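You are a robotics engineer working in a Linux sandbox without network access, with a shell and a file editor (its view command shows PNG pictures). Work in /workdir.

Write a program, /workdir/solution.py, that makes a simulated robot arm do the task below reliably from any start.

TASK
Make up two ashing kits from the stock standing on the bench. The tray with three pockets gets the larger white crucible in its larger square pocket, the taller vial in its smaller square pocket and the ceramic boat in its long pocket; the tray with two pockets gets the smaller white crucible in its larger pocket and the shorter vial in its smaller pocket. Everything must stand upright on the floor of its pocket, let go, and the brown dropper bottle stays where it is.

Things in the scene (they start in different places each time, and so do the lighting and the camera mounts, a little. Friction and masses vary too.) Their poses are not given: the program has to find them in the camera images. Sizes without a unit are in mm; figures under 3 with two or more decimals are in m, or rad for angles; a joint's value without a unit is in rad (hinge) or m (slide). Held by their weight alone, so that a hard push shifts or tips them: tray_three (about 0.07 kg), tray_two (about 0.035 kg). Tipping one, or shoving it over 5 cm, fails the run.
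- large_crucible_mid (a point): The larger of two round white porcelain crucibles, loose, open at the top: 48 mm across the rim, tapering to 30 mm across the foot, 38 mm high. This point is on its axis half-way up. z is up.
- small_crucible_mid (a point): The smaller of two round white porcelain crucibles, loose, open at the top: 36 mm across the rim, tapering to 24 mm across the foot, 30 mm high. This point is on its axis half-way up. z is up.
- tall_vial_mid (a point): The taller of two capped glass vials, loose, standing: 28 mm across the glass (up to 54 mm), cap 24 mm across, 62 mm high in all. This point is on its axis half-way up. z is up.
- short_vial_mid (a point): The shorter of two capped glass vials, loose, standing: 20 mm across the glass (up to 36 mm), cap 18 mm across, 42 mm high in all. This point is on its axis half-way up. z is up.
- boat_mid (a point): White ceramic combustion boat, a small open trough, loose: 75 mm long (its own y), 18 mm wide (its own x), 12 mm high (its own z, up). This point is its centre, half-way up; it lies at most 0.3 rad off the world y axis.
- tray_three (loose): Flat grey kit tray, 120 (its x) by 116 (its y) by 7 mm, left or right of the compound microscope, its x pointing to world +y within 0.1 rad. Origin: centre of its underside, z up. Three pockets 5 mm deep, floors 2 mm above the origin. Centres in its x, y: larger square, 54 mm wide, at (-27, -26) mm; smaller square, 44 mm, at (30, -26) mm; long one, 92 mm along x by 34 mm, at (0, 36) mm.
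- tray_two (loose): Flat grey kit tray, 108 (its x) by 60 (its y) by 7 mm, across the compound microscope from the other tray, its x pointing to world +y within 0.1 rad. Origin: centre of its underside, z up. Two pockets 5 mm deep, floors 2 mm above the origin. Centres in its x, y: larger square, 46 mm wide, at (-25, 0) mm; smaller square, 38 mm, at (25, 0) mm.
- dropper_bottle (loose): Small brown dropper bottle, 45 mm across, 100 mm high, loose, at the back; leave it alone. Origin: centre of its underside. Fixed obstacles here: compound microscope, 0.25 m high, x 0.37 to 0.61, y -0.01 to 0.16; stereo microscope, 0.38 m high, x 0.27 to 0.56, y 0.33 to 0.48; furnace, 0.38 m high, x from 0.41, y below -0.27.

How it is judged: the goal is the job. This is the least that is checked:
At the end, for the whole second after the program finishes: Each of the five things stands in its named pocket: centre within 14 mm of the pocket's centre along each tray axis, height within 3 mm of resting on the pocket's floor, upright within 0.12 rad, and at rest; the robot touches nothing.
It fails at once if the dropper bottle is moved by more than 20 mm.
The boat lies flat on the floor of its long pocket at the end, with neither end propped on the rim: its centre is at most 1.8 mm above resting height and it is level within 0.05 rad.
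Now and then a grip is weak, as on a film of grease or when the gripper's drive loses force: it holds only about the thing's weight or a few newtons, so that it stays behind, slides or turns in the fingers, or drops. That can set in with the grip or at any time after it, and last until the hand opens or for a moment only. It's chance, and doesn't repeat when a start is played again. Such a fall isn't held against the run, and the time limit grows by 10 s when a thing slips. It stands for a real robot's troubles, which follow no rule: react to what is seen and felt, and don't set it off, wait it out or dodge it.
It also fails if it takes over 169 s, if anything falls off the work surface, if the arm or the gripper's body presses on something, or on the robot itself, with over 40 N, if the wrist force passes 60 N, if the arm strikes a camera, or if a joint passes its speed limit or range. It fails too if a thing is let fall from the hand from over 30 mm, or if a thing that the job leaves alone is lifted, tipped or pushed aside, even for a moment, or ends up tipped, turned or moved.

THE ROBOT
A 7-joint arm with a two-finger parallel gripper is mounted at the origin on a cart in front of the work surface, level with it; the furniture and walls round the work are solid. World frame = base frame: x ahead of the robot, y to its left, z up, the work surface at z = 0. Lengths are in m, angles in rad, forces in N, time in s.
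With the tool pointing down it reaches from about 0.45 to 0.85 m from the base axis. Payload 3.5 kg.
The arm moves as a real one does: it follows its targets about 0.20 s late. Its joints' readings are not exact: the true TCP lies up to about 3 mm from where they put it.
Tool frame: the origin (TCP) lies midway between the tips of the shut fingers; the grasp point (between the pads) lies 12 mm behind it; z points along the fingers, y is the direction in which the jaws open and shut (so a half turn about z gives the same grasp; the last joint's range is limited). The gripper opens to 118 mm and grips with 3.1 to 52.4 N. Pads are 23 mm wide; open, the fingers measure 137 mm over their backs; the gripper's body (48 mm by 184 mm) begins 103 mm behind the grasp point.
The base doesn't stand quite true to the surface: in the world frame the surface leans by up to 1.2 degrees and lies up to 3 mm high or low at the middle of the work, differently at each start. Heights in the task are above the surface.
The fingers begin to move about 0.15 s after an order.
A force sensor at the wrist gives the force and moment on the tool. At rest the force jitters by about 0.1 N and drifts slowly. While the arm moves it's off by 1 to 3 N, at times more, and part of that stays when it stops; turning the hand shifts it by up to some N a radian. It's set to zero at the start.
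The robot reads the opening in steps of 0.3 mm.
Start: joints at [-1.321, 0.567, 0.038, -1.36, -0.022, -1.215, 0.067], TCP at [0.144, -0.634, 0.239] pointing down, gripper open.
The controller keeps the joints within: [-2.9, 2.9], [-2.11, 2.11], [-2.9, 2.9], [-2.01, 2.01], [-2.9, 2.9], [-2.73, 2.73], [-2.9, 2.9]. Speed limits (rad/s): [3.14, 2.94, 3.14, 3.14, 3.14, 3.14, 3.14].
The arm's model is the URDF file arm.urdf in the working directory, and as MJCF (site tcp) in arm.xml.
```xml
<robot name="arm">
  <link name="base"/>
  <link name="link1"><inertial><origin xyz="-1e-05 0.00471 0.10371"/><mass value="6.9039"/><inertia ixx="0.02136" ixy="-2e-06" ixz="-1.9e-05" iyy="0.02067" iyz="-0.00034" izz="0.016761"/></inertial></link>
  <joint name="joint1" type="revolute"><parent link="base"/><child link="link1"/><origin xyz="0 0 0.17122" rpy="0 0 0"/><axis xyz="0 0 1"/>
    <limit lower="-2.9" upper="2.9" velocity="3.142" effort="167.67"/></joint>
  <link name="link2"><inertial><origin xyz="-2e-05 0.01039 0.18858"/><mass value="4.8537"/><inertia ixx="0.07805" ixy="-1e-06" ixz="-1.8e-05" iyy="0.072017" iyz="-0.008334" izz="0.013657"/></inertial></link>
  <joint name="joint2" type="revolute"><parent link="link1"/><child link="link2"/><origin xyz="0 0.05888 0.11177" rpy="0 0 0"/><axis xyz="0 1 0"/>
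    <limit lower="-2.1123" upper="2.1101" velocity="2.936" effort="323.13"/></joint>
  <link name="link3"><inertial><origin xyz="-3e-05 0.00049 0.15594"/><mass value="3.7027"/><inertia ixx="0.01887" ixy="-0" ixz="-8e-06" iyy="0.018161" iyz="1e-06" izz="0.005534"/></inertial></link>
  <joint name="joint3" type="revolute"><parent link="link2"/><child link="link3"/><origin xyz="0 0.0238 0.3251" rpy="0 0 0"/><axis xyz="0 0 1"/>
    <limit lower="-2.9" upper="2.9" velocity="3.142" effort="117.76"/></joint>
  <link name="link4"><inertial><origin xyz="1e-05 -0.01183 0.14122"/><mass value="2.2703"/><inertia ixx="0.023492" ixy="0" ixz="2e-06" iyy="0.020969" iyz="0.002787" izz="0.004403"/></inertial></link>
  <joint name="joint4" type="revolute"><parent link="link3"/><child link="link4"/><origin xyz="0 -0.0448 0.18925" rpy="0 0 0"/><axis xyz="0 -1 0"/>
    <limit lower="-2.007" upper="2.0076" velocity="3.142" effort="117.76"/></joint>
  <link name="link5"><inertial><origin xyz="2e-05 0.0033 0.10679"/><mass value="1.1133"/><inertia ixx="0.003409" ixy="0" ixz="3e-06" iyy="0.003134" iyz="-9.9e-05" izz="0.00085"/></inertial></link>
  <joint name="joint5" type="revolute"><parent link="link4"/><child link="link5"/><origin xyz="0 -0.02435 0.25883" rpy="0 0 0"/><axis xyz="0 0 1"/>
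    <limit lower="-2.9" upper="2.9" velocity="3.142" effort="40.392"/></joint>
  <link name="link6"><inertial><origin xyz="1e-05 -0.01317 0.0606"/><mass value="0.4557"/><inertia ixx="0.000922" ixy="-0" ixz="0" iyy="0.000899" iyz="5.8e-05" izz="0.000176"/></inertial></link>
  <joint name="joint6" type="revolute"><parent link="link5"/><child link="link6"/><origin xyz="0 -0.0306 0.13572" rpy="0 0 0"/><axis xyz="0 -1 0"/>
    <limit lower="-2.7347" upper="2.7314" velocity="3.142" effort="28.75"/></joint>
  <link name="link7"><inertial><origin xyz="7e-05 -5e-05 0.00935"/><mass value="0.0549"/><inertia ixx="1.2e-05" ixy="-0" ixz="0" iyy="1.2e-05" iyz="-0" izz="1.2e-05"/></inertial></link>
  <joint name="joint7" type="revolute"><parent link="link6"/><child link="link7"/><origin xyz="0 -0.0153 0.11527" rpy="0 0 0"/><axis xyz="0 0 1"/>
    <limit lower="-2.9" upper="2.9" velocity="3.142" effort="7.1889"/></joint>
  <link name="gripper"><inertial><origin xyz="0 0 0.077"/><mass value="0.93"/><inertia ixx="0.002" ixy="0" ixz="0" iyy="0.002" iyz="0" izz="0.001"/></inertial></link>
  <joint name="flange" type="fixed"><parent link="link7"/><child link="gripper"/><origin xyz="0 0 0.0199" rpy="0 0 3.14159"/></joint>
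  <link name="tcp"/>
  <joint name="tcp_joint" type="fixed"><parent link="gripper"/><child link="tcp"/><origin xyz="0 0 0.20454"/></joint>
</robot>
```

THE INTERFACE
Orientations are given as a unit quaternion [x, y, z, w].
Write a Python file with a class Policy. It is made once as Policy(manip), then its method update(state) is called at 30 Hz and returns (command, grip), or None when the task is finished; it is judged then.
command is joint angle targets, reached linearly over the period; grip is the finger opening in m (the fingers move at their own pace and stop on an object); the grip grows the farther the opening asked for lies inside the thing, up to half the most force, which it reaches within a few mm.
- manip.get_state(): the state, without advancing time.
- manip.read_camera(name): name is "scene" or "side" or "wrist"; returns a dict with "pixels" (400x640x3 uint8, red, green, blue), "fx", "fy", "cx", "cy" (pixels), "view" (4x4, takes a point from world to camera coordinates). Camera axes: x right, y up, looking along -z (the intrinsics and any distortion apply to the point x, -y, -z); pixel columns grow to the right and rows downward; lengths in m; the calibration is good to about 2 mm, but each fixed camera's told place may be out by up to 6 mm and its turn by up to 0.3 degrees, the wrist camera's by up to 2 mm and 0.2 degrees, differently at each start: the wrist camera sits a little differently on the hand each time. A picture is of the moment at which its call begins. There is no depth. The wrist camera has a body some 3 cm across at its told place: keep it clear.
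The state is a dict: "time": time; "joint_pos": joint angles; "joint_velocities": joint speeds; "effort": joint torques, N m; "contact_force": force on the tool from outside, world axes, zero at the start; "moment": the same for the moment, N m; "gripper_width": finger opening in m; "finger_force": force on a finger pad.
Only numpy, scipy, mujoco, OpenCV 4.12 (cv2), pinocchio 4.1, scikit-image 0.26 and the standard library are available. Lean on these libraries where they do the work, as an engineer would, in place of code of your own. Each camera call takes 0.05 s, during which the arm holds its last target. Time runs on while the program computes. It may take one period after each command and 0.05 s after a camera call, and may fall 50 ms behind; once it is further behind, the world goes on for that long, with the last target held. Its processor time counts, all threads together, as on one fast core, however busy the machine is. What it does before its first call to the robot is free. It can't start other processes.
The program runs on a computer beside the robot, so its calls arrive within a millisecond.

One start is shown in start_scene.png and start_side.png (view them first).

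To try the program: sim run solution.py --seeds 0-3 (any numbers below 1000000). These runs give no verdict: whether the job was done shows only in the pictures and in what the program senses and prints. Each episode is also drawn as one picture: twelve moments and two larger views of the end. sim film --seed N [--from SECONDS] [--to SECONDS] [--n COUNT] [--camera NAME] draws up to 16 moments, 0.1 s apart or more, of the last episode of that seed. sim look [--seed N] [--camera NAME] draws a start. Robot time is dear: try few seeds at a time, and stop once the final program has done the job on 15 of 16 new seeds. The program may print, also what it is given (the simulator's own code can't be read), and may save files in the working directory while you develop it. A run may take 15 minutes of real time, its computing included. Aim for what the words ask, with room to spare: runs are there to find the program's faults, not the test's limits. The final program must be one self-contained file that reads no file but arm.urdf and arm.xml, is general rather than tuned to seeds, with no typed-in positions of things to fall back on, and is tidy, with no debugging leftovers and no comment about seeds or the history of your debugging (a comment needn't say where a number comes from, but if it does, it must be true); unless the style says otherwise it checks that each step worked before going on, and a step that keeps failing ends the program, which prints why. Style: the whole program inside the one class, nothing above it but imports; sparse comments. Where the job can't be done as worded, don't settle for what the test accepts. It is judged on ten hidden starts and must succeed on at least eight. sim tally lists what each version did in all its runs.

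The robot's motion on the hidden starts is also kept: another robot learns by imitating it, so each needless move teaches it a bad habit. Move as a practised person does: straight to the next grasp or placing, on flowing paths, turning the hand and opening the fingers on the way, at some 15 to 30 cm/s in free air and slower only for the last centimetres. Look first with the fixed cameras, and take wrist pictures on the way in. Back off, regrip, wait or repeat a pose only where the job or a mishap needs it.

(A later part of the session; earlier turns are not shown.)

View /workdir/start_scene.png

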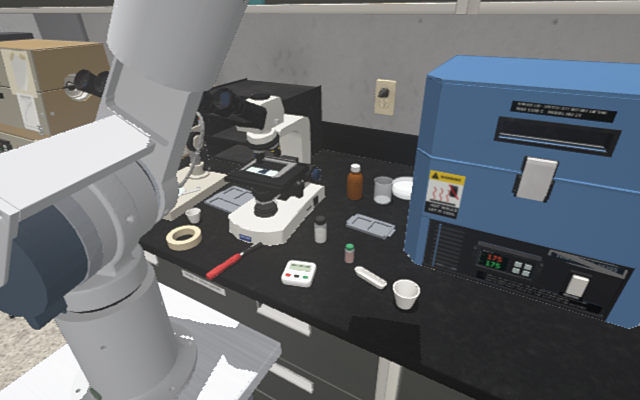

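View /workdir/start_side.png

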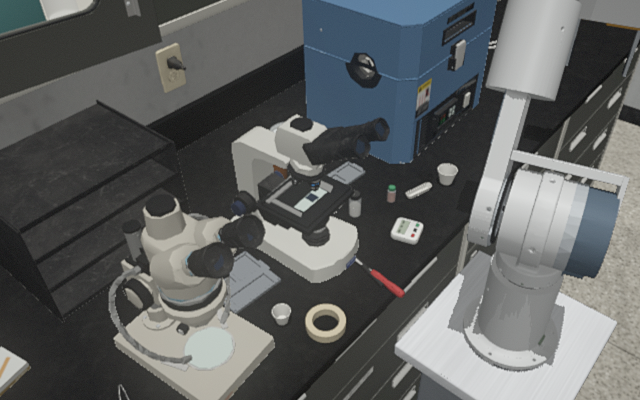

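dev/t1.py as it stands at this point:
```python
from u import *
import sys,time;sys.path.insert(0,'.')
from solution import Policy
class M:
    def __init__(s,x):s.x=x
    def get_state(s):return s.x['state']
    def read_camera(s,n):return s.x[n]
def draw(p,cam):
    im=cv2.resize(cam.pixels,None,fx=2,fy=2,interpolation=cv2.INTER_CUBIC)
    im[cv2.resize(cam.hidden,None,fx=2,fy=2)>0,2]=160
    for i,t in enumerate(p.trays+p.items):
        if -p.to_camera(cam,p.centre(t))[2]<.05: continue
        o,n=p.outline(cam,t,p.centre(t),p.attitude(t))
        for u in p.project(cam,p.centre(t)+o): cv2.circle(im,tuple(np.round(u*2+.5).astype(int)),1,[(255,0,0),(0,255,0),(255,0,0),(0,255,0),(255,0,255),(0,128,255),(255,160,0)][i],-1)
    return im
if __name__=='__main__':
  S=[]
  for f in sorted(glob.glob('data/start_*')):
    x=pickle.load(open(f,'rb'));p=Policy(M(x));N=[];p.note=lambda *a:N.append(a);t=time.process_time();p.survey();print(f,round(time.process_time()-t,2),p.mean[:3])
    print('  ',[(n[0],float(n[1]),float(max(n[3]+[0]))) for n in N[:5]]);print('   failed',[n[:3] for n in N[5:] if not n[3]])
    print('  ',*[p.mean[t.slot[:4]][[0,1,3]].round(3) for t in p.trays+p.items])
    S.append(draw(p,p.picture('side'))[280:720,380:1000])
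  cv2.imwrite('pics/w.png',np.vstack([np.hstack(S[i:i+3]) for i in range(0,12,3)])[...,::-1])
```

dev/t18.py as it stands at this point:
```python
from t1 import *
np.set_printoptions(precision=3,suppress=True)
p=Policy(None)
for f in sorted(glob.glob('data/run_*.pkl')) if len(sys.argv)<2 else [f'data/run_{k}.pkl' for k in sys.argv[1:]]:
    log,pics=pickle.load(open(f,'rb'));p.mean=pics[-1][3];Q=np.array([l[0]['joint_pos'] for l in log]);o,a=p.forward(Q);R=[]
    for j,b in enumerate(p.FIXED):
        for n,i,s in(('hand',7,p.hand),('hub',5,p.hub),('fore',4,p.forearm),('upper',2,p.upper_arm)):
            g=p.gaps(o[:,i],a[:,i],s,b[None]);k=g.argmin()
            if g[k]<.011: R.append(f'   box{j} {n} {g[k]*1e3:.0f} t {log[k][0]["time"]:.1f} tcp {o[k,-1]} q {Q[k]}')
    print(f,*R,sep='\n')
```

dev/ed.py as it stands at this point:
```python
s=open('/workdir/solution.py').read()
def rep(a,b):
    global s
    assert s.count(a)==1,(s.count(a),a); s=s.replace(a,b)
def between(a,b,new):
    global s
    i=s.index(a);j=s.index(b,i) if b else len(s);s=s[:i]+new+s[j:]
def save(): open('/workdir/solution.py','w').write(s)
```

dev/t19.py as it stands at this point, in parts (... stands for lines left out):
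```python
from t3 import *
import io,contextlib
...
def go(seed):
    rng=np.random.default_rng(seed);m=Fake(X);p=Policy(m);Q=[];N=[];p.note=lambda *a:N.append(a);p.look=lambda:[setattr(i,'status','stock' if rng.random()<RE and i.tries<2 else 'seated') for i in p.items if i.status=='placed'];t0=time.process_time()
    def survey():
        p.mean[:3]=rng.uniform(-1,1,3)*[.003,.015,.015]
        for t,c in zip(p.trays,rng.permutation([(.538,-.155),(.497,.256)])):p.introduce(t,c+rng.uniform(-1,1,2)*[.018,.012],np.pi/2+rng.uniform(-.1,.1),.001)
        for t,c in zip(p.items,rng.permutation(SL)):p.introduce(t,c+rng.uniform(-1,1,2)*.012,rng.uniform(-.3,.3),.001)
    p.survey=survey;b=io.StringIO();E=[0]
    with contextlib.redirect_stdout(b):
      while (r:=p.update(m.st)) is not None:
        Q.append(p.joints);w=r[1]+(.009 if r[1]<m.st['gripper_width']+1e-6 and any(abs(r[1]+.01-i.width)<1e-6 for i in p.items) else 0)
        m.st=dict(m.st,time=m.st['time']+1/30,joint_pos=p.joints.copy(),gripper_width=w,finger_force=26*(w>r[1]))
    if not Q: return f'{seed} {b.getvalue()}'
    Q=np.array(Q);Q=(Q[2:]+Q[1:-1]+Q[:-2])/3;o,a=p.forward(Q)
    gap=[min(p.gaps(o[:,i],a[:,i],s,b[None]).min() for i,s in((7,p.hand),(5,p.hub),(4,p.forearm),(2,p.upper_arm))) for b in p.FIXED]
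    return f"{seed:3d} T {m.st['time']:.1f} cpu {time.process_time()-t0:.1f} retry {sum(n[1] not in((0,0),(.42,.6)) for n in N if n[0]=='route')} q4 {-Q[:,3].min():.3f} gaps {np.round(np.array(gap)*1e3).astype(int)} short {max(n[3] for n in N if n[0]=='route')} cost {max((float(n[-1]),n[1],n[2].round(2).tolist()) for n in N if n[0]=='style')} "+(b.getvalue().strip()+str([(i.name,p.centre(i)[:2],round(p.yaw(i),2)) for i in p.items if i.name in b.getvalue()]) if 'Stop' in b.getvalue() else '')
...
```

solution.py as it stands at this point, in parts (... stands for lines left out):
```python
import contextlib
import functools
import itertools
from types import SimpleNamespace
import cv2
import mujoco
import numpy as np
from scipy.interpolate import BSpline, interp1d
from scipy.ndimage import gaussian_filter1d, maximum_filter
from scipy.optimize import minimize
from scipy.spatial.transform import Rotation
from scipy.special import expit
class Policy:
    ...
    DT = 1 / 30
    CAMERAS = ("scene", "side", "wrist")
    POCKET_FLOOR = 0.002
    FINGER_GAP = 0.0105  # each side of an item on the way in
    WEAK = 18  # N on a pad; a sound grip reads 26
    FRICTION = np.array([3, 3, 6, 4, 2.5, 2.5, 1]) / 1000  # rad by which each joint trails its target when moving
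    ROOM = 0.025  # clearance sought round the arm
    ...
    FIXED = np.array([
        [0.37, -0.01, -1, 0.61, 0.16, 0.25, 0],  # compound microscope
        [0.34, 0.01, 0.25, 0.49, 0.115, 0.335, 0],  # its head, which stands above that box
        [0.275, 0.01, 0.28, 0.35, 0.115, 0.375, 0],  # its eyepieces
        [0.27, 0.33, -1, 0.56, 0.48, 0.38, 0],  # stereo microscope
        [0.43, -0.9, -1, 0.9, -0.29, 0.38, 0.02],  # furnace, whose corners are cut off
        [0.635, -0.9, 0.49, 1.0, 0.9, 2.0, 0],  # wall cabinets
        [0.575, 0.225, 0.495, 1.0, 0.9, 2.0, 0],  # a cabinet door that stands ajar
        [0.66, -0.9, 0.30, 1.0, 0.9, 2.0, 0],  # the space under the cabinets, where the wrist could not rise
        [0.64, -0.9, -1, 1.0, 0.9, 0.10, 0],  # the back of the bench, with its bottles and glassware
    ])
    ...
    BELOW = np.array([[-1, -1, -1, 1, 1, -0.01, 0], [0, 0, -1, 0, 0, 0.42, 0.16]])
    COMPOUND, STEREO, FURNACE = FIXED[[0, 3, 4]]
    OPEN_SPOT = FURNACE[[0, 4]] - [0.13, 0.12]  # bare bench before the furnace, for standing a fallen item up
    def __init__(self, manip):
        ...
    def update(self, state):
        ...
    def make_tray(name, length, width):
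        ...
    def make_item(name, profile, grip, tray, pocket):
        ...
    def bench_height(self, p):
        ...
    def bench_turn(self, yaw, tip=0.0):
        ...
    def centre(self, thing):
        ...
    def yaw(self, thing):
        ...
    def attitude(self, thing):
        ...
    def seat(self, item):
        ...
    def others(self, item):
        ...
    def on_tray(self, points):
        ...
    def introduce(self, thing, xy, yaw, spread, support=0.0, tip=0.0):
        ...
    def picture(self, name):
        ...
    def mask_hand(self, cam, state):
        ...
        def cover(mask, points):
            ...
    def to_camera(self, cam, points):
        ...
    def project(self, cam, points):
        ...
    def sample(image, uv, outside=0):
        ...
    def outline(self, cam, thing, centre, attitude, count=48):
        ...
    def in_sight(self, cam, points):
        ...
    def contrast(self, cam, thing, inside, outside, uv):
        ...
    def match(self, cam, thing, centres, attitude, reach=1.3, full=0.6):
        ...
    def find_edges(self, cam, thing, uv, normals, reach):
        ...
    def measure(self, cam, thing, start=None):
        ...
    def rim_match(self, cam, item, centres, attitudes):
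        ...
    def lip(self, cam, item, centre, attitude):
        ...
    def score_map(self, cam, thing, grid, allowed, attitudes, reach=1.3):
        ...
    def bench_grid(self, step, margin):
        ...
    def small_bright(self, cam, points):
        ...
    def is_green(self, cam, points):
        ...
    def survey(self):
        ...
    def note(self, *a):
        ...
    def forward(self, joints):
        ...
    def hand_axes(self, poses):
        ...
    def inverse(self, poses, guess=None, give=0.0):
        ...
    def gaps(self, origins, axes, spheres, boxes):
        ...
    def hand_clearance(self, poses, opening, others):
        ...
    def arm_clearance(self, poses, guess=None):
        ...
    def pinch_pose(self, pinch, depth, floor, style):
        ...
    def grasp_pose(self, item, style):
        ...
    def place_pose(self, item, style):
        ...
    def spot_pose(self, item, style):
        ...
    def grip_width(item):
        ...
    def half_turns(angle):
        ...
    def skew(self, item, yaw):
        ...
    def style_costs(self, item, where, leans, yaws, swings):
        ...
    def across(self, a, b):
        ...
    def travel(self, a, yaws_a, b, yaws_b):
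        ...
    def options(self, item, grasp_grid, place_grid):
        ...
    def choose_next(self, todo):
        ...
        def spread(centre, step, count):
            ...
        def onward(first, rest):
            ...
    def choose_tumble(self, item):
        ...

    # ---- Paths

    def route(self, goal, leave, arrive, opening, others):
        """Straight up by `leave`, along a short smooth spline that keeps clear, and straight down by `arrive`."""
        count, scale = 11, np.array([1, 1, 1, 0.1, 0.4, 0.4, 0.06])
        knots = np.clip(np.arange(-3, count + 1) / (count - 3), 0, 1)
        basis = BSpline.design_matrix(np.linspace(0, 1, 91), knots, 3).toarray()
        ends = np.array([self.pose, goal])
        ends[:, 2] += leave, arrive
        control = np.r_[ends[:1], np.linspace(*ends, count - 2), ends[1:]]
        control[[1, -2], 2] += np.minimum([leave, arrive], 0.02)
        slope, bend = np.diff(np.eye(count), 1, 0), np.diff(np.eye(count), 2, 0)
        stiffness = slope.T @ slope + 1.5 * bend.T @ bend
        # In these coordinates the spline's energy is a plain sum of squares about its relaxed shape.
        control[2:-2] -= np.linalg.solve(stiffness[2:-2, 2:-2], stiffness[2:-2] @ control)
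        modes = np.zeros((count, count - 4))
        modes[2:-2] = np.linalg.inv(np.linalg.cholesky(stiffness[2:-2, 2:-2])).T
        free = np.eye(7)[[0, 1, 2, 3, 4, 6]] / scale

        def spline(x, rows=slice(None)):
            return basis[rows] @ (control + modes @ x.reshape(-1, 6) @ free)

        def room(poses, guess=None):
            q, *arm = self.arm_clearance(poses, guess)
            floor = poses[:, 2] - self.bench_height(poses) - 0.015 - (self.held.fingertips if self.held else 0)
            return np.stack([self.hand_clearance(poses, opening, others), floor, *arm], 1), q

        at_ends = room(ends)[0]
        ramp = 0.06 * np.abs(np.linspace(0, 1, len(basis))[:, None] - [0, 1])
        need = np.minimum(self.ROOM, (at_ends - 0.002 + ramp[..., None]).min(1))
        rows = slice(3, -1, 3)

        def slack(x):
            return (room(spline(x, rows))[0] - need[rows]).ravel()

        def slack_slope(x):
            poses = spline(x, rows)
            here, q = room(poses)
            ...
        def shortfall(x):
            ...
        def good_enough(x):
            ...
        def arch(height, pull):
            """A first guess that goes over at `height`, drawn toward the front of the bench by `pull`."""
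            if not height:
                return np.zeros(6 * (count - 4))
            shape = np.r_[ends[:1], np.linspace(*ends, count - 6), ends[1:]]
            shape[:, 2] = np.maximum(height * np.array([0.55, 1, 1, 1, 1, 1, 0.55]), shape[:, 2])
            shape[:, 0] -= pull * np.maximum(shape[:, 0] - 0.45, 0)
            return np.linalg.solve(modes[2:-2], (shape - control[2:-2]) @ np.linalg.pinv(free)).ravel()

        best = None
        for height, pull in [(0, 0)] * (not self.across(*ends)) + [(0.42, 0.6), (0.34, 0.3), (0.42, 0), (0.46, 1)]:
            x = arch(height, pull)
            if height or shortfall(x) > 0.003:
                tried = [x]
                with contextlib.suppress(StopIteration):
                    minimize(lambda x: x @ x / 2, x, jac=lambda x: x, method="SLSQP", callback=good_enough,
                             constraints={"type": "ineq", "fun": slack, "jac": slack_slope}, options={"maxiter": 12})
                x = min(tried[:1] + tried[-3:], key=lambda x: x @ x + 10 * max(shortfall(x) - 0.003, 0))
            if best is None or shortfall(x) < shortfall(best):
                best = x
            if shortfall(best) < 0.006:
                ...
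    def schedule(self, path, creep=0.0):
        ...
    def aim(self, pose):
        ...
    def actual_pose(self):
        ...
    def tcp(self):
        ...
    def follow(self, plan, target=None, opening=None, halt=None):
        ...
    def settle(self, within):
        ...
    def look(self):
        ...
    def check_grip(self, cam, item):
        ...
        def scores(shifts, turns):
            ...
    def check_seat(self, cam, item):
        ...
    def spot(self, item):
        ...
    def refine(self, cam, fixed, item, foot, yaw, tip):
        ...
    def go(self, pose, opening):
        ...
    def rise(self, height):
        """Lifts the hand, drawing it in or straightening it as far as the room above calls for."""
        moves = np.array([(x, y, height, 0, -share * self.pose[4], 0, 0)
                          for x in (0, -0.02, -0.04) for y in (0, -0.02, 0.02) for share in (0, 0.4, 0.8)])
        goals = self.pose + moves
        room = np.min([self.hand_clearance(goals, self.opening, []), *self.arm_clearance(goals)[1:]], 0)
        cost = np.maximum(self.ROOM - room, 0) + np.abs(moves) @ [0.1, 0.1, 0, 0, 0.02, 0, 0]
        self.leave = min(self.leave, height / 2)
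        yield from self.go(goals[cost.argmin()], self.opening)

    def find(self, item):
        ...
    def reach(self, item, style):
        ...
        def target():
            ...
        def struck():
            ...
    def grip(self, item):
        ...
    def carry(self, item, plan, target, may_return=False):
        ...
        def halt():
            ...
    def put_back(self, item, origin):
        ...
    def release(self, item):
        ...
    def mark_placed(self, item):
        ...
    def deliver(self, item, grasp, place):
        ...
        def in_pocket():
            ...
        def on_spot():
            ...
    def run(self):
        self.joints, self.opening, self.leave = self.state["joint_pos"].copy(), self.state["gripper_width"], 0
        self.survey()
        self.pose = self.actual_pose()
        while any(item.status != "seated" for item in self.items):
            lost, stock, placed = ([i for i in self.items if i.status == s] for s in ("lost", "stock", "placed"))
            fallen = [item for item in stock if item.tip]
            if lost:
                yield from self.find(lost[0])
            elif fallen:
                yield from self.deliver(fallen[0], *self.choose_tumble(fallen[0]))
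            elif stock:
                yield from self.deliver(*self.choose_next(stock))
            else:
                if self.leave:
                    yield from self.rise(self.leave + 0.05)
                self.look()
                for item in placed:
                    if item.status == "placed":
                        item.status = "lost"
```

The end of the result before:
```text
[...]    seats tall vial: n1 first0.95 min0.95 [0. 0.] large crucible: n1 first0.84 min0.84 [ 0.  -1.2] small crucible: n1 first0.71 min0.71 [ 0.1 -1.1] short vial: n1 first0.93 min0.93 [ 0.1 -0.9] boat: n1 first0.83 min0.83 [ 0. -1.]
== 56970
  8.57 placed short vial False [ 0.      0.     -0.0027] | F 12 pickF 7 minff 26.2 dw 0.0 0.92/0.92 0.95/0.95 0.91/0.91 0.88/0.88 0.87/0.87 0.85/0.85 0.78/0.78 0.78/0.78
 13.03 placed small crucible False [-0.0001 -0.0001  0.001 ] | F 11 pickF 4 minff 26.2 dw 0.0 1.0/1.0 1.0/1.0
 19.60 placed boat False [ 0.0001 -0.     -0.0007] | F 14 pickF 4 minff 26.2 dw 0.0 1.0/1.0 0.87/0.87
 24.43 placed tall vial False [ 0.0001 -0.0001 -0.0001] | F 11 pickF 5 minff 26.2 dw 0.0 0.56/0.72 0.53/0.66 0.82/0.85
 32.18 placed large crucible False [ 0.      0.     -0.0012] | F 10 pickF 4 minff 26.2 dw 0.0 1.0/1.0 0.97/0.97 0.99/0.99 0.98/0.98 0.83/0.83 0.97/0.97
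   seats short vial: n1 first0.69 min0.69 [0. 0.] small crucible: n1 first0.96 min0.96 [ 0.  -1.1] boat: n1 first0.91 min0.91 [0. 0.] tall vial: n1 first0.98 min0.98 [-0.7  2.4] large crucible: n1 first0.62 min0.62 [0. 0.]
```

```bash
cd /workdir && tail -8 data/run_49635.txt | cut -c1-170; grep route data/run_49635.txt | cut -c1-120; export OMP_NUM_THREADS=1; python3 - <<'E'
import sys;sys.path.insert(0,'dev')
from t1 import *
np.set_printoptions(precision=3,suppress=True)
p=Policy(None);log,pics=pickle.load(open('data/run_49635.pkl','rb'))
for l in log[::6]:
    if l[0]['time']>54: print(round(l[0]['time'],2),p.forward(l[0]['joint_pos'][None])[0][0,-1],l[0]['joint_pos'])
E
python3 dev/t18.py 29600 49635 31102 56970
```

```text
 52.17 look ['tray_three']
 52.98 grip 0.87 0.9 0.01 0.0
 52.98 look ['tray_three']
 54.18 placed tall vial False [0.     0.0009 0.0036] 0.027057 26.200969773454972
 54.18 event down True [0.5192 0.2875 0.0343]
 55.72 route (0.46, 1) 0.135 0.021 [0.0038 0.0277 0.0182 0.0151] [0.02   0.0182]
 58.60 look []
 59.05 seat tall vial 0.99 [-0.0018  0.0023] 0.08
  0.53 route (0, 0) 0.238 -0.001 [0.0257 0.0387 0.021  0.0377] [0.1529 0.021 ]
  3.37 route (0.42, 0.6) 0.416 0.001 [0.0169 0.0167 0.024  0.0259] [0.0167 0.0171]
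  8.33 route (0.42, 0.6) 0.389 0.002 [0.0147 0.0197 0.025  0.0391] [0.0168 0.0147]
 12.44 route (0.42, 0.6) 0.405 0.002 [0.0147 0.0172 0.0278 0.0407] [0.0147 0.0189]
 17.09 route (0, 0) 0.084 0.001 [0.0234 0.0245 0.0223 0.0413] [0.0234 0.0223]
 19.31 route (0.42, 0.6) 0.39 0.003 [0.022  0.0158 0.0233 0.0341] [0.0158 0.017 ]
 24.23 route (0, 0) 0.093 -0.0 [0.0143 0.0317 0.0331 0.0213] [0.045  0.0143]
 26.71 route (0, 0) 0.086 0.0 [0.0145 0.0184 0.025  0.0215] [0.0145 0.0193]
 27.33 route (0, 0) 0.1 0.001 [0.0149 0.0046 0.0179 0.0132] [0.0046 0.0193]
 29.09 route (0, 0) 0.118 -0.0 [0.0253 0.0361 0.0159 0.0192] [0.0192 0.0159]
 31.77 route (0, 0) 0.214 0.002 [0.0298 0.0061 0.0129 0.0232] [0.0061 0.0275]
 37.81 route (0, 0) 0.15 -0.002 [0.0181 0.0456 0.0742 0.099 ] [0.0456 0.0181]
 40.49 route (0, 0) 0.15 0.0 [0.0182 0.0315 0.0251 0.0908] [0.0182 0.0253]
 42.20 route (0, 0) 0.113 0.0 [0.0248 0.0158 0.0252 0.0281] [0.0158 0.0177]
 46.07 route (0, 0) 0.108 -0.002 [0.0271 0.0336 0.0352 0.145 ] [0.0272 0.0305]
 48.55 route (0.42, 0.6) 0.412 0.005 [0.0191 0.0174 0.0191 0.1066] [0.0174 0.018 ]
 55.72 route (0.46, 1) 0.135 0.021 [0.0038 0.0277 0.0182 0.0151] [0.02   0.0182]
54.18 [0.519 0.288 0.034] [ 0.674  0.861 -0.491 -1.604  0.861 -0.936 -2.145]
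55.75 [0.519 0.286 0.035] [ 0.672  0.858 -0.49  -1.605  0.858 -0.936 -2.143]
55.95 [0.519 0.286 0.037] [ 0.672  0.854 -0.49  -1.605  0.852 -0.939 -2.138]
56.15 [0.517 0.284 0.059] [ 0.672  0.819 -0.49  -1.602  0.816 -0.966 -2.102]
56.35 [0.516 0.287 0.086] [ 0.689  0.78  -0.505 -1.595  0.795 -0.995 -2.074]
56.55 [0.492 0.285 0.087] [ 0.77   0.79  -0.614 -1.645  0.882 -1.008 -2.125]
56.75 [0.441 0.282 0.067] [ 0.921  0.875 -0.82  -1.752  1.091 -1.057 -2.267]
56.95 [0.385 0.277 0.047] [ 1.072  1.027 -1.054 -1.868  1.315 -1.196 -2.434]
57.15 [0.345 0.272 0.049] [ 1.169  1.155 -1.239 -1.947  1.429 -1.363 -2.558]
57.35 [0.329 0.28  0.07 ] [ 1.214  1.1   -1.249 -1.967  1.398 -1.353 -2.534]
57.55 [0.333 0.298 0.086] [ 1.207  0.932 -1.104 -1.954  1.304 -1.193 -2.367]
57.75 [0.373 0.302 0.093] [ 1.129  0.874 -1.009 -1.882  1.229 -1.123 -2.24 ]
57.95 [0.422 0.289 0.107] [ 0.987  0.796 -0.869 -1.789  1.075 -1.07  -2.124]
58.15 [0.456 0.285 0.126] [ 0.84   0.709 -0.673 -1.707  0.878 -1.038 -2.05 ]
58.35 [0.47  0.287 0.135] [ 0.76   0.664 -0.542 -1.672  0.755 -1.022 -2.004]
58.55 [0.475 0.287 0.136] [ 0.734  0.653 -0.498 -1.663  0.714 -1.014 -1.986]
58.8 [0.478 0.287 0.136] [ 0.728  0.653 -0.492 -1.66   0.707 -1.01  -1.983]
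data/run_29600.pkl
   box4 hand 10 t 19.8 tcp [ 0.353 -0.249  0.029] q [ 0.32   1.142 -1.129 -1.991  1.148 -0.744  0.415]
data/run_49635.pkl
   box3 hand 5 t 57.7 tcp [0.364 0.304 0.092] q [ 1.147  0.881 -1.024 -1.896  1.244 -1.132 -2.26 ]
   box4 hub 9 t 31.9 tcp [ 0.338 -0.232  0.007] q [ 0.056  0.985 -0.9   -1.955  0.992 -0.82   1.786]
data/run_31102.pkl
   box4 hand 9 t 28.7 tcp [ 0.374 -0.228  0.022] q [ 0.206  0.976 -0.948 -1.977  1.043 -0.705  0.432]
data/run_56970.pkl
```

```bash
cd /workdir && export OMP_NUM_THREADS=1; python3 - <<'E'
s=open('/workdir/dev/t19.py').read()
s=s.replace("    p.survey=survey;","""    D=[];route=p.route
    def rt(*a):
        t=time.process_time();P=route(*a);L=np.linalg.norm(np.diff(P[1:-1,:3],axis=0),axis=1).sum();d=np.linalg.norm(P[1,:3]-P[-2,:3]);ac=p.across(P[0],P[-1])
        D.append((round(L-d-(.5 if ac else 0),2),round(np.abs(np.diff(P[:,3])).sum()-abs(P[0,3]-P[-1,3]),1),round(time.process_time()-t,1)));return P
    p.route=rt
    p.survey=survey;""").replace("short {max(","detour {' '.join(map(str,np.max(D,0)))} short {max(")
open('/workdir/dev/t19.py','w').write(s)
E
cat > dev/mc.sh <<'E'
python3 dev/t19.py $1 $2 0.15 > /tmp/mc.txt; grep -c Stop /tmp/mc.txt; sed 's/[][(),]/ /g' /tmp/mc.txt | awk '{m=99;for(i=11;i<=19;i++)if($i<m&&i!=18)m=$i; T+=$3;c+=$5;r+=$7;M+=m;d+=$21; if(m<0||$21>0.15||$22>1.5||$23>1.5||$25>0.008||/Stop/)print} END{print "T",T/NR,"cpu",c/NR,"retry",r/NR,"mingap",M/NR,"detour",d/NR}'
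E
bash dev/mc.sh 0 120; cp solution.py dev/v5.py; cat > dev/e1.py <<'E'
from ed import *
rep('''        ramp = 0.06 * np.abs(np.linspace(0, 1, len(basis))[:, None] - [0, 1])
''','''        ramp = 0.12 * np.linalg.norm(ends[0, :3] - ends[1, :3]) * np.abs(np.linspace(0, 1, len(basis))[:, None] - [0, 1])
''')
between('''        def slack(x):''','''        def arch(''','''        # The optimiser's last variable lets the clearance fall short at a price, so that it makes no wild detours.
        def slack(v):
            return np.r_[(room(spline(v[:-1], rows))[0] - need[rows]).ravel() + v[-1] / 17, v[-1]]

        def slack_slope(v):
            poses = spline(v[:-1], rows)
            here, q = room(poses)
            there = room((poses + 0.001 * free[:, None]).reshape(-1, 7), np.tile(q, (6, 1)))[0].reshape(6, -1, 4)
            slope = np.einsum("dnk,nm->nkmd", (there - here) / 0.001, basis[rows] @ modes).reshape(here.size, -1)
            return np.r_[np.c_[slope, np.full(here.size, 1 / 17)], price[None] * 17]

        def shortfall(x):
            return max((need - room(spline(x))[0]).max(), 0)

        def cost(x):
            short = max(shortfall(x) - 0.002, 0)
            return x @ x / 2 + short + 150 * short ** 2

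        def good_enough(v):
            tried.append(v[:-1])
            if abs(tried[-1] @ tried[-1] - tried[-2] @ tried[-2]) < 0.008 and slack(v).min() > -0.0025:
                raise StopIteration

''')
rep("        rows = slice(3, -1, 3)\n","        rows, price = slice(3, -1, 3), np.r_[np.zeros(6 * (count - 4)), 1 / 17]\n")
between('''                    minimize(lambda x''','''            if shortfall(best) < 0.006''','''                    minimize(lambda v: v @ v / 2 + price @ v, np.r_[x, 0], jac=lambda v: v + price, method="SLSQP",
                             constraints={"type": "ineq", "fun": slack, "jac": slack_slope},
                             callback=good_enough, options={"maxiter": 12})
                x = min(tried[:1] + tried[-3:], key=cost)
            if best is None or cost(x) < cost(best):
                best = x
''')
rep("shortfall(best) < 0.006","shortfall(best) < 0.007")
rep("self.rise(self.leave + 0.05)","self.rise(0.07)")
rep("self.leave = min(self.leave, height / 2)","self.leave = min(self.leave, 0.7 * height)")
save()
E
python3 dev/e1.py; bash dev/mc.sh 0 120
```

```text
0
  1 T 44.0 cpu 11.2 retry 1 q4 1.985 gaps  22 29 53 16  9 25 19 28 24  detour 0.07 0.3 3.0 short 0.006 cost  18.0  'large crucible'   1.65  0.0  0.0  -0.57   
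  2 T 44.3 cpu 10.9 retry 0 q4 1.987 gaps  18 15 22 17 17 51 21 20 35  detour 0.26 1.0 1.1 short 0.004 cost  15.7  'small crucible'   -1.57  -0.02  0.0  -1.03   
  6 T 43.4 cpu 9.6 retry 0 q4 1.990 gaps  19 14 12 21 11 38 26 24 32  detour 0.07 0.0 2.4 short 0.004 cost  33.7  'boat'   0.65  -0.26  0.0  -0.49   
  7 T 37.6 cpu 9.4 retry 1 q4 1.980 gaps  19 36 39 10 24 39 15 27 25  detour 0.17 0.7 1.4 short 0.003 cost  15.3  'tall vial'   1.34  -0.24  0.0  -0.49   
  8 T 43.0 cpu 12.1 retry 2 q4 1.981 gaps  20 24 37 17 18 26 14 32 24  detour 0.2 0.5 1.6 short 0.003 cost  12.5  'tall vial'   -1.88  -0.35  0.0  -1.04   
 11 T 41.1 cpu 11.4 retry 1 q4 1.987 gaps  15 27 35 11  8 24 15 25 34  detour 0.16 0.1 2.6 short 0.003 cost  29.2  'boat'   0.73  -0.24  0.0  -0.73   
 13 T 43.2 cpu 12.8 retry 1 q4 1.981 gaps  10 28 34  5 22 37 10 35 35  detour 0.11 0.8 4.8 short 0.009 cost  17.3  'boat'   1.49  -0.28  0.0  -0.49   
 19 T 45.8 cpu 10.4 retry 1 q4 1.988 gaps  21 21 23 14 13 39 25 22 32  detour 0.07 0.3 1.9 short 0.004 cost  16.0  'short vial'   -1.8  -0.35  0.0  -1.11   
 20 T 46.8 cpu 10.8 retry 1 q4 1.987 gaps  18 38 40 15 16 32 26 32 24  detour 0.12 0.8 1.8 short 0.003 cost  10.3  'large crucible'   -0.08  0.04  0.0  -0.49   
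 22 T 37.3 cpu 8.5 retry 0 q4 1.983 gaps  21 43 52  4  6 41 10 24 16  detour 0.18 0.1 2.1 short 0.003 cost  56.0  'boat'   0.78  -0.26  0.0  -0.49   
 23 T 37.2 cpu 7.1 retry 0 q4 1.990 gaps  21 45 37 19 10 42 25 27 31  detour 0.17 0.2 0.6 short 0.003 cost  20.0  'small crucible'   -0.23  -0.04  0.0  -0.81   
 24 T 37.3 cpu 9.7 retry 0 q4 1.987 gaps  16 15 21 16 16 50 26 32 24  detour 0.08 1.0 2.0 short 0.003 cost  16.2  'short vial'   -1.72  -0.24  0.0  -0.95   
 26 T 43.3 cpu 10.2 retry 0 q4 1.986 gaps  18 30 31 16 11 28 21 26 34  detour 0.16 0.0 1.2 short 0.003 cost  29.1  'boat'   0.81  -0.22  0.0  -0.49   
 30 T 38.2 cpu 7.3 retry 0 q4 1.983 gaps  18 24 42 11 12 42 21 30 24  detour 0.07 2.7 0.5 short 0.005 cost  18.0  'large crucible'   -0.16  -0.06  0.0  -0.73   
 32 T 52.4 cpu 13.8 retry 0 q4 1.987 gaps  19 38 37 20 19 33 25 23 28  detour 0.1 0.6 1.9 short 0.004 cost  13.1  'short vial'   0.39  -0.35  0.0  -0.49   
 33 T 42.7 cpu 9.9 retry 0 q4 1.983 gaps  16 25 29 21 19 25 19 31 24  detour 0.19 0.1 1.9 short 0.006 cost  15.3  'large crucible'   1.73  -0.17  0.0  -0.49   
 34 T 43.1 cpu 9.0 retry 0 q4 1.990 gaps  20 27 12 13 11 44 24 27 21  detour 0.18 0.2 1.4 short 0.004 cost  18.3  'boat'   -1.87  -0.22  0.0  -1.04   
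 35 T 53.1 cpu 17.1 retry 2 q4 1.992 gaps  17 29  2 19  0 28 21 24 21  detour 0.18 0.9 3.8 short 0.004 cost  45.6  'boat'   -0.57  -0.2  0.0  -0.95   
 38 T 41.4 cpu 9.9 retry 1 q4 1.985 gaps  11 46 18 22 11 25 20 27 25  detour 0.16 0.4 1.7 short 0.005 cost  28.1  'large crucible'   0.16  -0.22  0.0  -0.95   
 45 T 45.5 cpu 10.9 retry 0 q4 1.987 gaps  20 15 20 19  9 48 19 23 31  detour 0.21 0.8 1.0 short 0.003 cost  42.0  'boat'   0.69  -0.24  0.0  -0.81   
 47 T 41.9 cpu 11.4 retry 2 q4 1.987 gaps  14 21 32 18 13 40 21 28 21  detour 0.05 0.2 2.0 short 0.004 cost  21.6  'large crucible'   0.23  -0.22  0.0  -0.87   
 49 T 42.5 cpu 11.1 retry 1 q4 1.981 gaps  19 22 42 16 13 39 23 35 21  detour 0.08 0.2 2.4 short 0.004 cost  16.1  'short vial'   -0.08  0.04  0.0  -0.49   
 55 T 33.7 cpu 7.8 retry 0 q4 1.988 gaps  19 39 36 16 10 32 23 24 27  detour 0.17 0.3 0.9 short 0.003 cost  39.1  'boat'   0.82  -0.24  0.0  -0.49   
 57 T 44.0 cpu 9.8 retry 1 q4 1.980 gaps  20 24 32 20 19 46 26 23 24  detour 0.27 0.3 1.1 short 0.004 cost  12.2  'short vial'   0.31  -0.3  0.0  -0.73   
 58 T 45.6 cpu 9.4 retry 0 q4 1.992 gaps  16 18 10  0 13 23 26 20 35  detour 0.44 0.2 0.9 short 0.004 cost  19.1  'short vial'   -1.88  -0.28  0.0  -1.2   
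 59 T 33.9 cpu 8.8 retry 0 q4 1.991 gaps  21 37 36 21  6 39 23 25 30  detour 0.05 0.2 2.6 short 0.003 cost  12.9  'boat'   1.51  0.09  0.0  -0.73   
 61 T 48.4 cpu 10.2 retry 0 q4 1.985 gaps  20 20 21 19 12 25 24 23 30  detour 0.16 0.5 0.5 short 0.003 cost  15.7  'short vial'   -1.72  -0.3  0.0  -1.11   
 63 T 41.0 cpu 8.3 retry 0 q4 1.993 gaps  16 46 -4 17  6 28 24 31 30  detour 0.05 0.1 0.7 short 0.005 cost  31.7  'boat'   -1.6  -0.15  0.0  -1.03   
 64 T 48.7 cpu 11.1 retry 0 q4 1.992 gaps  -1 22 12 18  0 35 19 23 22  detour 0.07 0.1 0.6 short 0.004 cost  47.7  'boat'   -1.62  -0.28  0.0  -1.03   
 67 T 44.4 cpu 15.0 retry 1 q4 1.981 gaps  16 28 46 17 22 55 23 21 32  detour 0.35 0.9 5.7 short 0.004 cost  9.9  'short vial'   1.42  -0.2  0.0  -0.49   
 71 T 36.5 cpu 10.9 retry 1 q4 1.987 gaps  18 44 36 22 17 52 23 37 34  detour 0.08 1.3 2.5 short 0.004 cost  11.7  'large crucible'   -0.23  -0.02  0.0  -0.73   
 72 T 37.6 cpu 9.7 retry 0 q4 1.982 gaps  20 37 43 23  9 38 25 19 32  detour 0.17 1.1 1.9 short 0.005 cost  34.3  'boat'   0.88  -0.22  0.0  -0.49   
 75 T 42.1 cpu 12.0 retry 1 q4 1.980 gaps  19 27 42 18 24 42 22 23 22  detour 0.2 0.2 2.3 short 0.004 cost  14.1  'tall vial'   0.55  -0.39  0.0  -0.49   
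 78 T 36.5 cpu 10.6 retry 1 q4 1.980 gaps  17 27 26 16 19 65 15 26 26  detour 0.13 0.7 2.8 short 0.004 cost  14.6  'small crucible'   0.31  -0.2  0.0  -0.87   
 81 T 50.0 cpu 11.0 retry 0 q4 1.994 gaps  17 40 -5 21  3 25 20 27 24  detour 0.07 0.9 0.5 short 0.005 cost  39.2  'boat'   -0.64  -0.22  0.0  -0.95   
 82 T 44.5 cpu 12.9 retry 1 q4 1.985 gaps  16 23 21 12 17 24 21 38 19  detour 0.18 0.5 2.9 short 0.004 cost  14.4  'tall vial'   0.55  -0.39  0.0  -0.49   
 86 T 40.1 cpu 8.1 retry 0 q4 1.995 gaps  20 43 -6 17  4 26 25 28 25  detour 0.05 0.5 0.4 short 0.003 cost  59.7  'boat'   -0.35  -0.2  0.0  -0.95   
 89 T 46.2 cpu 12.8 retry 1 q4 1.989 gaps  19 25 18 20  8 35 25 20 31  detour 0.14 0.6 1.9 short 0.005 cost  14.6  'boat'   1.33  0.17  0.0  -0.95   
 97 T 32.8 cpu 8.4 retry 0 q4 1.993 gaps  21 27  0 19  0 44 48 26 29  detour 0.11 0.2 1.9 short 0.003 cost  43.5  'boat'   -0.52  -0.13  0.0  -0.95   
 98 T 45.1 cpu 10.6 retry 1 q4 1.990 gaps  12 17 22 23  7 36 26 24 27  detour 0.08 0.3 1.9 short 0.003 cost  42.3  'boat'   0.64  -0.24  0.0  -0.81   
100 T 41.3 cpu 10.5 retry 0 q4 1.987 gaps  19 23 18 20 16 23 26 22 25  detour 0.46 0.1 2.4 short 0.003 cost  15.1  'short vial'   -1.8  -0.32  0.0  -1.11   
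102 T 39.4 cpu 9.2 retry 0 q4 1.982 gaps  21 25 17 15 15 45 18 20 33  detour 0.36 1.1 1.2 short 0.005 cost  18.0  'short vial'   -1.88  -0.3  0.0  -1.12   
103 T 47.5 cpu 11.0 retry 1 q4 1.985 gaps   9 32 36 17 15 39 23 23 25  detour 0.1 0.8 1.8 short 0.003 cost  34.8  'boat'   0.71  -0.24  0.0  -0.36   
106 T 46.2 cpu 13.9 retry 1 q4 1.981 gaps  17 24 33 21 22 23 19 32 25  detour 0.18 0.8 2.6 short 0.007 cost  12.1  'tall vial'   -1.8  -0.35  0.0  -1.11   
109 T 38.5 cpu 8.4 retry 0 q4 1.991 gaps   7 23 37 16  2 47 19 31 26  detour 0.21 0.9 1.3 short 0.005 cost  38.5  'boat'   -1.82  -0.28  0.0  -0.79   
111 T 46.2 cpu 11.2 retry 1 q4 1.986 gaps   5 24 35 21 11 25 23 25 21  detour 0.1 0.8 2.3 short 0.003 cost  27.5  'boat'   1.74  -0.22  0.0  -0.36   
114 T 44.2 cpu 11.1 retry 0 q4 1.985 gaps  19 17 37 19 10 54 24 24 31  detour 0.17 0.1 2.6 short 0.002 cost  35.7  'boat'   0.86  -0.24  0.0  -0.36   
119 T 42.9 cpu 15.9 retry 1 q4 1.983 gaps  12 31 25 16 21 42 19 35 28  detour 0.2 1.6 3.1 short 0.006 cost  19.2  'boat'   1.97  -0.2  0.0  -0.36   
T 41.7717 cpu 9.47917 retry 0.333333 mingap 10.9917 detour 0.107583
1
  7 T 37.6 cpu 9.4 retry 1 q4 1.980 gaps  19 36 39 10 24 38 16 27 25  detour 0.17 0.7 1.6 short 0.004 cost  15.3  'tall vial'   1.34  -0.24  0.0  -0.49   
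  8 T 42.9 cpu 10.0 retry 1 q4 1.981 gaps  19 20 37 17 18 23 21 32 24  detour 0.2 0.8 0.8 short 0.007 cost  12.5  'tall vial'   -1.88  -0.35  0.0  -1.04   
  9 T 44.7 cpu 11.0 retry 3 q4 1.988 gaps  17 29 24 17 13 36 17 24 22  detour 0.07 0.8 2.2 short 0.007 cost  18.0  'boat'   -1.69  -0.26  0.0  -1.03   
 10 T 37.7 cpu 8.3 retry 1 q4 1.984 gaps  20 23 30 18 21 33 18 27 22  detour 0.08 0.0 1.9 short 0.007 cost  17.0  'tall vial'   -1.88  -0.3  0.0  -1.12   
 13 T 43.1 cpu 11.2 retry 1 q4 1.981 gaps  10 28 34  5 22 35 11 35 35  detour 0.09 0.9 3.9 short 0.008 cost  17.3  'boat'   1.49  -0.28  0.0  -0.49   
 15 T 40.7 cpu 10.8 retry 1 q4 1.988 gaps  21 22 23 21 13 25 19 29 22  detour 0.07 0.0 2.1 short 0.007 cost  14.1  'large crucible'   -1.57  -0.02  0.0  -1.03   
 19 T 45.1 cpu 9.5 retry 1 q4 1.988 gaps  21 21 23 14 14 38 19 18 32  detour 0.07 0.2 2.8 short 0.009 cost  16.0  'short vial'   -1.8  -0.35  0.0  -1.11   
 23 T 37.2 cpu 7.9 retry 0 q4 1.990 gaps  21 45 37 19 10 42 25 27 31  detour 0.17 0.2 0.7 short 0.003 cost  20.0  'small crucible'   -0.23  -0.04  0.0  -0.81   
 35 T 52.0 cpu 15.9 retry 2 q4 1.992 gaps  17 29  2 19  0 19 15 18 21  detour 0.18 1.6 3.6 short 0.009 cost  45.6  'boat'   -0.57  -0.2  0.0  -0.95   
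 37 T 38.6 cpu 7.4 retry 0 q4 1.993 gaps  14 18 30 19 -1 40 50 23 32  detour 0.07 0.1 0.7 short 0.003 cost  22.9  'boat'   -1.75  -0.22  0.0  -0.79   
 44 T 47.8 cpu 11.8 retry 1 q4 1.992 gaps  12 25  8 15 18 42 16 30 20  detour 0.08 1.1 2.3 short 0.009 cost  29.3  'boat'   -1.76  -0.28  0.0  -1.12   
 47 T 41.6 cpu 11.0 retry 2 q4 1.987 gaps  14 21 32 18 13 38 15 28 21  detour 0.04 0.2 2.1 short 0.01 cost  21.6  'large crucible'   0.23  -0.22  0.0  -0.87   
 49 T 42.5 cpu 10.2 retry 1 q4 1.981 gaps  19 22 42 16 13 39 23 35 21  detour 0.08 0.1 1.6 short 0.003 cost  16.1  'short vial'   -0.08  0.04  0.0  -0.49   
 63 T 40.7 cpu 7.9 retry 0 q4 1.993 gaps  14 46 -4 17  6 28 24 31 30  detour 0.05 0.1 0.7 short 0.007 cost  31.7  'boat'   -1.6  -0.15  0.0  -1.03   
 64 T 48.3 cpu 10.0 retry 0 q4 1.992 gaps  -1 22 12 18  0 36 21 23 22  detour 0.07 0.1 0.6 short 0.004 cost  47.7  'boat'   -1.62  -0.28  0.0  -1.03   
 65 T 45.6 cpu 11.9 retry 1 q4 1.989 gaps  11 22 39 17 11 24 19 33 23  detour 0.07 1.1 3.0 short 0.007 cost  22.7  'large crucible'   0.31  -0.26  0.0  -0.81   
 71 T 36.5 cpu 8.2 retry 0 q4 1.987 gaps  18 44 36 22 17 54 23 37 34  detour 0.08 1.3 2.0 short 0.004 cost  11.7  'large crucible'   -0.23  -0.02  0.0  -0.73   
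 72 T 37.1 cpu 8.4 retry 0 q4 1.982 gaps  20 37 39 23  9 34 24 19 32  detour 0.17 1.0 0.6 short 0.006 cost  34.3  'boat'   0.88  -0.22  0.0  -0.49   
 75 T 41.4 cpu 9.3 retry 1 q4 1.981 gaps  19 26 42 18 23 25 21 23 22  detour 0.07 0.4 1.7 short 0.004 cost  14.1  'tall vial'   0.55  -0.39  0.0  -0.49   
 79 T 20.4 cpu 8.6 retry 1 q4 1.985 gaps  23 52 25 25 21 57 25 31 29  detour 0.1 0.8 0.5 short 0.022 cost  9.4  'small crucible'   0.08  -0.02  0.0  -0.79   Stopped: there is no clear path for the hand  
 81 T 50.0 cpu 10.3 retry 0 q4 1.994 gaps  17 40 -5 21  3 25 20 27 24  detour 0.07 1.4 0.7 short 0.005 cost  39.2  'boat'   -0.64  -0.22  0.0  -0.95   
 86 T 39.8 cpu 8.3 retry 0 q4 1.995 gaps  20 42 -6 17  4 26 25 28 25  detour 0.05 0.5 0.5 short 0.003 cost  59.7  'boat'   -0.35  -0.2  0.0  -0.95   
 89 T 44.6 cpu 12.0 retry 1 q4 1.989 gaps  19 25 18 20  8 35 25 11 31  detour 0.09 0.6 2.9 short 0.017 cost  14.6  'boat'   1.33  0.17  0.0  -0.95   
 97 T 32.6 cpu 7.5 retry 0 q4 1.993 gaps  21 27  0 19 -1 44 48 26 29  detour 0.1 0.0 1.8 short 0.003 cost  43.5  'boat'   -0.52  -0.13  0.0  -0.95   
106 T 46.0 cpu 10.3 retry 1 q4 1.981 gaps  17 24 33 21 22 23 20 32 25  detour 0.18 0.8 1.0 short 0.005 cost  12.1  'tall vial'   -1.8  -0.35  0.0  -1.11   
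119 T 42.1 cpu 8.6 retry 0 q4 1.983 gaps  12 25 25 16 21 23 19 37 28  detour 0.08 1.6 2.1 short 0.006 cost  19.2  'boat'   1.97  -0.2  0.0  -0.36   
T 41.2408 cpu 8.50833 retry 0.266667 mingap 11.0667 detour 0.07925
```

```bash
cd /workdir && export OMP_NUM_THREADS=1; cat > dev/t21.py <<'E'
import t19,sys
from t19 import *
t19.RE=0.15
base=Policy.route
def route(s,goal,*a):
    t=time.process_time();n=s.note;L=[];s.note=lambda *x:(n(*x),L.append(x))
    try: return base(s,goal,*a)
    finally:
        s.note=n;t=time.process_time()-t
        if L[-1][3]>.0065 or t>1.2: print(f'{t:.1f}',s.pose,goal,a[:2],s.held and s.held.name,L[-1][1:])
Policy.route=route
for k in (79,89,13,35,9,65): print(k);go(k)
E
python3 dev/t21.py
```

```text
79
89
13
35
9
65
```

```bash
cd /workdir && export OMP_NUM_THREADS=1; sed -i "s/L\[-1\]\[1:\])/L[-1][1:],file=sys.stderr)/; s/print(k);/print(k,file=sys.stderr);/" dev/t21.py; python3 dev/t21.py
```

```text
79
3.8 [ 0.508  0.221  0.024  1.571 -0.065  0.     0.46 ] [ 0.534 -0.19   0.015  1.725  0.     0.    -0.36 ] (np.float64(0.031), np.float64(0.0323240820363949)) None ((0.46, 1), np.float64(0.353), np.float64(0.022), array([0.003, 0.033, 0.027, 0.054]), array([0.021, 0.033]))
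89
2.9 [ 0.501  0.227  0.015  1.571 -0.087  0.     0.3  ] [ 0.563 -0.114  0.029  1.885 -0.022  0.    -0.12 ] (np.float64(0.03), np.float64(0.05192844662589738)) None ((0.46, 1), np.float64(0.367), np.float64(0.017), array([0.008, 0.027, 0.022, 0.053]), array([0.022, 0.025]))
13
4.1 [ 0.505  0.301  0.03   1.965 -0.303  0.    -0.65 ] [ 0.522 -0.17   0.017  1.965  0.     0.    -0.49 ] (np.float64(0.05), np.float64(0.03225444866830086)) None ((0.46, 1), np.float64(0.381), np.float64(0.008), array([0.006, 0.033, 0.012, 0.158]), array([0.006, 0.033]))
35
3.3 [ 0.508  0.277  0.027  1.885 -0.26   0.    -0.65 ] [ 0.555 -0.173  0.013  1.885  0.043  0.    -0.28 ] (np.float64(0.05), np.float64(0.03185685542352138)) None ((0.46, 1), np.float64(0.378), np.float64(0.009), array([0.019, 0.033, 0.016, 0.242]), array([0.02, 0.03]))
3.0 [ 0.555 -0.173  0.008  1.885  0.043  0.    -0.28 ] [ 0.508  0.278  0.033  1.731 -0.303  0.    -0.49 ] (np.float64(0.03), np.float64(0.04941739354906363)) None ((0.46, 1), np.float64(0.292), np.float64(0.009), array([0.016, 0.027, 0.018, 0.257]), array([0.025, 0.024]))
9
2.0 [ 0.529  0.303  0.028  1.571 -0.412  0.    -0.49 ] [ 0.435 -0.07   0.019  1.417 -0.303  0.    -0.49 ] (np.float64(0.05), np.float64(0.029433341896667124)) None ((0.46, 1), np.float64(0.381), np.float64(0.007), array([0.017, 0.031, 0.018, 0.06 ]), array([0.017, 0.026]))
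65
2.9 [ 0.437 -0.068  0.027  1.725 -0.369  0.    -0.36 ] [ 0.539  0.292  0.027  1.725 -0.369  0.    -0.36 ] (0.03, 0.028) tall vial ((0.46, 1), np.float64(0.368), np.float64(0.007), array([0.018, 0.018, 0.018, 0.128]), array([0.018, 0.018]))
0.5 [ 0.403 -0.164  0.004 -1.649 -0.173  0.    -1.03 ] [ 0.477  0.26   0.006  1.527 -0.195  0.    -0.49 ] (0.03, 0.028) boat ((0.42, 0.6), np.float64(0.384), np.float64(0.007), array([0.015, 0.017, 0.017, 0.032]), array([0.017, 0.017]))
```

```bash
cd /workdir && export OMP_NUM_THREADS=1; cp solution.py dev/v6.py; cat > dev/e1.py <<'E'
from ed import *
between('''        rows, price = slice''','''        def shortfall(x)''','''        price = np.r_[np.zeros(6 * (count - 4)), 1 / 17]

        @functools.lru_cache(4)
        def spare(*x):
            poses = spline(np.array(x))
            gaps, q = room(poses)
            return gaps - need, poses, q

        # The optimiser's last variable lets the clearance fall short at a price, so that it makes no wild detours.
        def slack(v):
            return np.r_[spare(*v[:-1])[0].reshape(-1, 3, 4).min(1).ravel() + v[-1] / 17, v[-1]]

        def slack_slope(v):
            here, poses, q = spare(*v[:-1])
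            rows = np.arange(0, len(here), 3) + here.min(1).reshape(-1, 3).argmin(1)
            there = room((poses[rows] + 0.001 * free[:, None]).reshape(-1, 7), np.tile(q[rows], (6, 1)))[0]
            slope = (there.reshape(6, -1, 4) - (here + need)[rows]) / 0.001
            slope = np.einsum("dnk,nm->nkmd", slope, basis[rows] @ modes).reshape(4 * len(rows), -1)
            return np.r_[np.c_[slope, np.full(len(slope), 1 / 17)], price[None] * 17]

''')
rep("max((need - room(spline(x))[0]).max(), 0)","max(-spare(*x)[0].min(), 0)")
rep("np.linspace(0, 1, 91)","np.linspace(0, 1, 90)")
rep('''x, rows=slice(None)):
            return basis[rows] @''','''x):
            return basis @''')
save()
E
python3 dev/e1.py; python3 dev/t21.py; bash dev/mc.sh 0 120
```

```text
0
  7 T 37.6 cpu 5.7 retry 0 q4 1.980 gaps  19 36 39 10 25 38 16 27 25  detour 0.17 0.6 0.4 short 0.001 cost  15.3  'tall vial'   1.34  -0.24  0.0  -0.49   
 11 T 41.0 cpu 4.7 retry 1 q4 1.987 gaps  15 27 35 11  8 24 16 26 34  detour 0.16 0.1 0.8 short 0.001 cost  29.2  'boat'   0.73  -0.24  0.0  -0.73   
 15 T 41.5 cpu 5.0 retry 0 q4 1.988 gaps  21 22 25 20 13 25 24 29 22  detour 0.19 0.1 0.4 short 0.002 cost  14.1  'large crucible'   -1.57  -0.02  0.0  -1.03   
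 19 T 45.1 cpu 7.4 retry 1 q4 1.988 gaps  21 21 23 14 14 38 18 18 32  detour 0.07 0.1 2.5 short 0.009 cost  16.0  'short vial'   -1.8  -0.35  0.0  -1.11   
 23 T 37.2 cpu 4.6 retry 0 q4 1.990 gaps  21 45 37 19 10 25 25 28 31  detour 0.18 0.3 0.4 short 0.002 cost  20.0  'small crucible'   -0.23  -0.04  0.0  -0.81   
 26 T 43.0 cpu 5.4 retry 0 q4 1.986 gaps  18 30 31 16 11 27 21 21 34  detour 0.19 0.0 0.9 short 0.003 cost  29.1  'boat'   0.81  -0.22  0.0  -0.49   
 30 T 38.2 cpu 5.0 retry 0 q4 1.983 gaps  18 27 50 11 12 26 22 30 24  detour 0.2 0.1 0.8 short 0.004 cost  18.0  'large crucible'   -0.16  -0.06  0.0  -0.73   
 33 T 42.7 cpu 5.0 retry 0 q4 1.983 gaps  16 22 26 21 19 25 23 31 24  detour 0.19 0.1 0.5 short 0.004 cost  15.3  'large crucible'   1.73  -0.17  0.0  -0.49   
 35 T 51.5 cpu 8.7 retry 2 q4 1.992 gaps  17 29  2 19  1 17 20 20 21  detour 0.07 1.9 1.9 short 0.008 cost  45.6  'boat'   -0.57  -0.2  0.0  -0.95   
 37 T 38.7 cpu 4.6 retry 0 q4 1.993 gaps  14 18 30 19 -1 41 50 23 32  detour 0.07 0.0 0.3 short 0.002 cost  22.9  'boat'   -1.75  -0.22  0.0  -0.79   
 38 T 41.4 cpu 4.8 retry 0 q4 1.985 gaps  11 46 18 22 11 26 23 27 25  detour 0.16 0.7 0.7 short 0.003 cost  28.1  'large crucible'   0.16  -0.22  0.0  -0.95   
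 48 T 46.3 cpu 5.7 retry 0 q4 1.977 gaps  14 32 49 17 18 33 23 33 25  detour 0.07 2.2 0.4 short 0.003 cost  18.1  'boat'   1.56  -0.28  0.0  -0.49   
 55 T 33.3 cpu 6.7 retry 1 q4 1.988 gaps  18 39 36 16 10 31 25 22 27  detour 0.17 0.2 2.6 short 0.004 cost  39.1  'boat'   0.82  -0.24  0.0  -0.49   
 63 T 40.7 cpu 4.6 retry 0 q4 1.993 gaps  16 48 -4 17  6 25 25 31 30  detour 0.05 0.2 0.2 short 0.003 cost  31.7  'boat'   -1.6  -0.15  0.0  -1.03   
 64 T 48.3 cpu 6.8 retry 0 q4 1.992 gaps  -1 22 12 18  0 36 23 23 22  detour 0.07 0.2 0.6 short 0.002 cost  47.7  'boat'   -1.62  -0.28  0.0  -1.03   
 75 T 41.3 cpu 6.8 retry 1 q4 1.982 gaps  19 24 42 18 21 42 20 23 22  detour 0.07 0.3 1.6 short 0.006 cost  14.1  'tall vial'   0.55  -0.39  0.0  -0.49   
 81 T 50.6 cpu 6.6 retry 0 q4 1.994 gaps  17 40 -5 21  2 23 22 27 24  detour 0.18 1.2 0.8 short 0.004 cost  39.2  'boat'   -0.64  -0.22  0.0  -0.95   
 85 T 41.7 cpu 7.5 retry 1 q4 1.984 gaps  17 25 44 18 19 18 17 16 32  detour 0.07 0.2 2.8 short 0.008 cost  11.8  'short vial'   0.55  -0.28  0.0  -0.49   
 86 T 39.9 cpu 5.8 retry 0 q4 1.995 gaps  20 31 -6 17  4 25 25 28 25  detour 0.05 0.6 0.4 short 0.002 cost  59.7  'boat'   -0.35  -0.2  0.0  -0.95   
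 89 T 44.6 cpu 6.8 retry 1 q4 1.989 gaps  19 25 18 20  8 12 23 16 31  detour 0.08 1.1 1.8 short 0.013 cost  14.6  'boat'   1.33  0.17  0.0  -0.95   
103 T 47.5 cpu 7.3 retry 1 q4 1.985 gaps   9 30 36 11 15 20 13 19 25  detour 0.1 0.7 2.0 short 0.011 cost  34.8  'boat'   0.71  -0.24  0.0  -0.36   
106 T 46.2 cpu 6.5 retry 1 q4 1.981 gaps  17 24 33 21 22 40 23 34 25  detour 0.18 0.8 0.8 short 0.002 cost  12.1  'tall vial'   -1.8  -0.35  0.0  -1.11   
119 T 42.6 cpu 7.1 retry 1 q4 1.983 gaps  11 22 25 16 21 47 23 38 28  detour 0.2 0.5 1.2 short 0.004 cost  19.2  'boat'   1.97  -0.2  0.0  -0.36   
T 41.465 cpu 5.25333 retry 0.225 mingap 11.0583 detour 0.085
79
1.3 [ 0.508  0.221  0.024  1.571 -0.065  0.     0.46 ] [ 0.534 -0.19   0.015  1.725  0.     0.    -0.36 ] (np.float64(0.031), np.float64(0.0323240820363949)) None ((0.34, 0.3), np.float64(0.382), np.float64(0.001), array([0.021, 0.033, 0.027, 0.054]), array([0.021, 0.033]))
89
2.4 [ 0.501  0.227  0.015  1.571 -0.087  0.     0.3  ] [ 0.563 -0.114  0.029  1.885 -0.022  0.    -0.12 ] (np.float64(0.03), np.float64(0.05192844662589738)) None ((0.46, 1), np.float64(0.306), np.float64(0.013), array([0.012, 0.027, 0.022, 0.053]), array([0.022, 0.025]))
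13
35
1.6 [ 0.555 -0.173  0.008  1.885  0.043  0.    -0.28 ] [ 0.508  0.278  0.033  1.731 -0.303  0.    -0.49 ] (np.float64(0.03), np.float64(0.04941739354906363)) None ((0.46, 1), np.float64(0.31), np.float64(0.008), array([0.017, 0.027, 0.02 , 0.21 ]), array([0.025, 0.024]))
9
65
```

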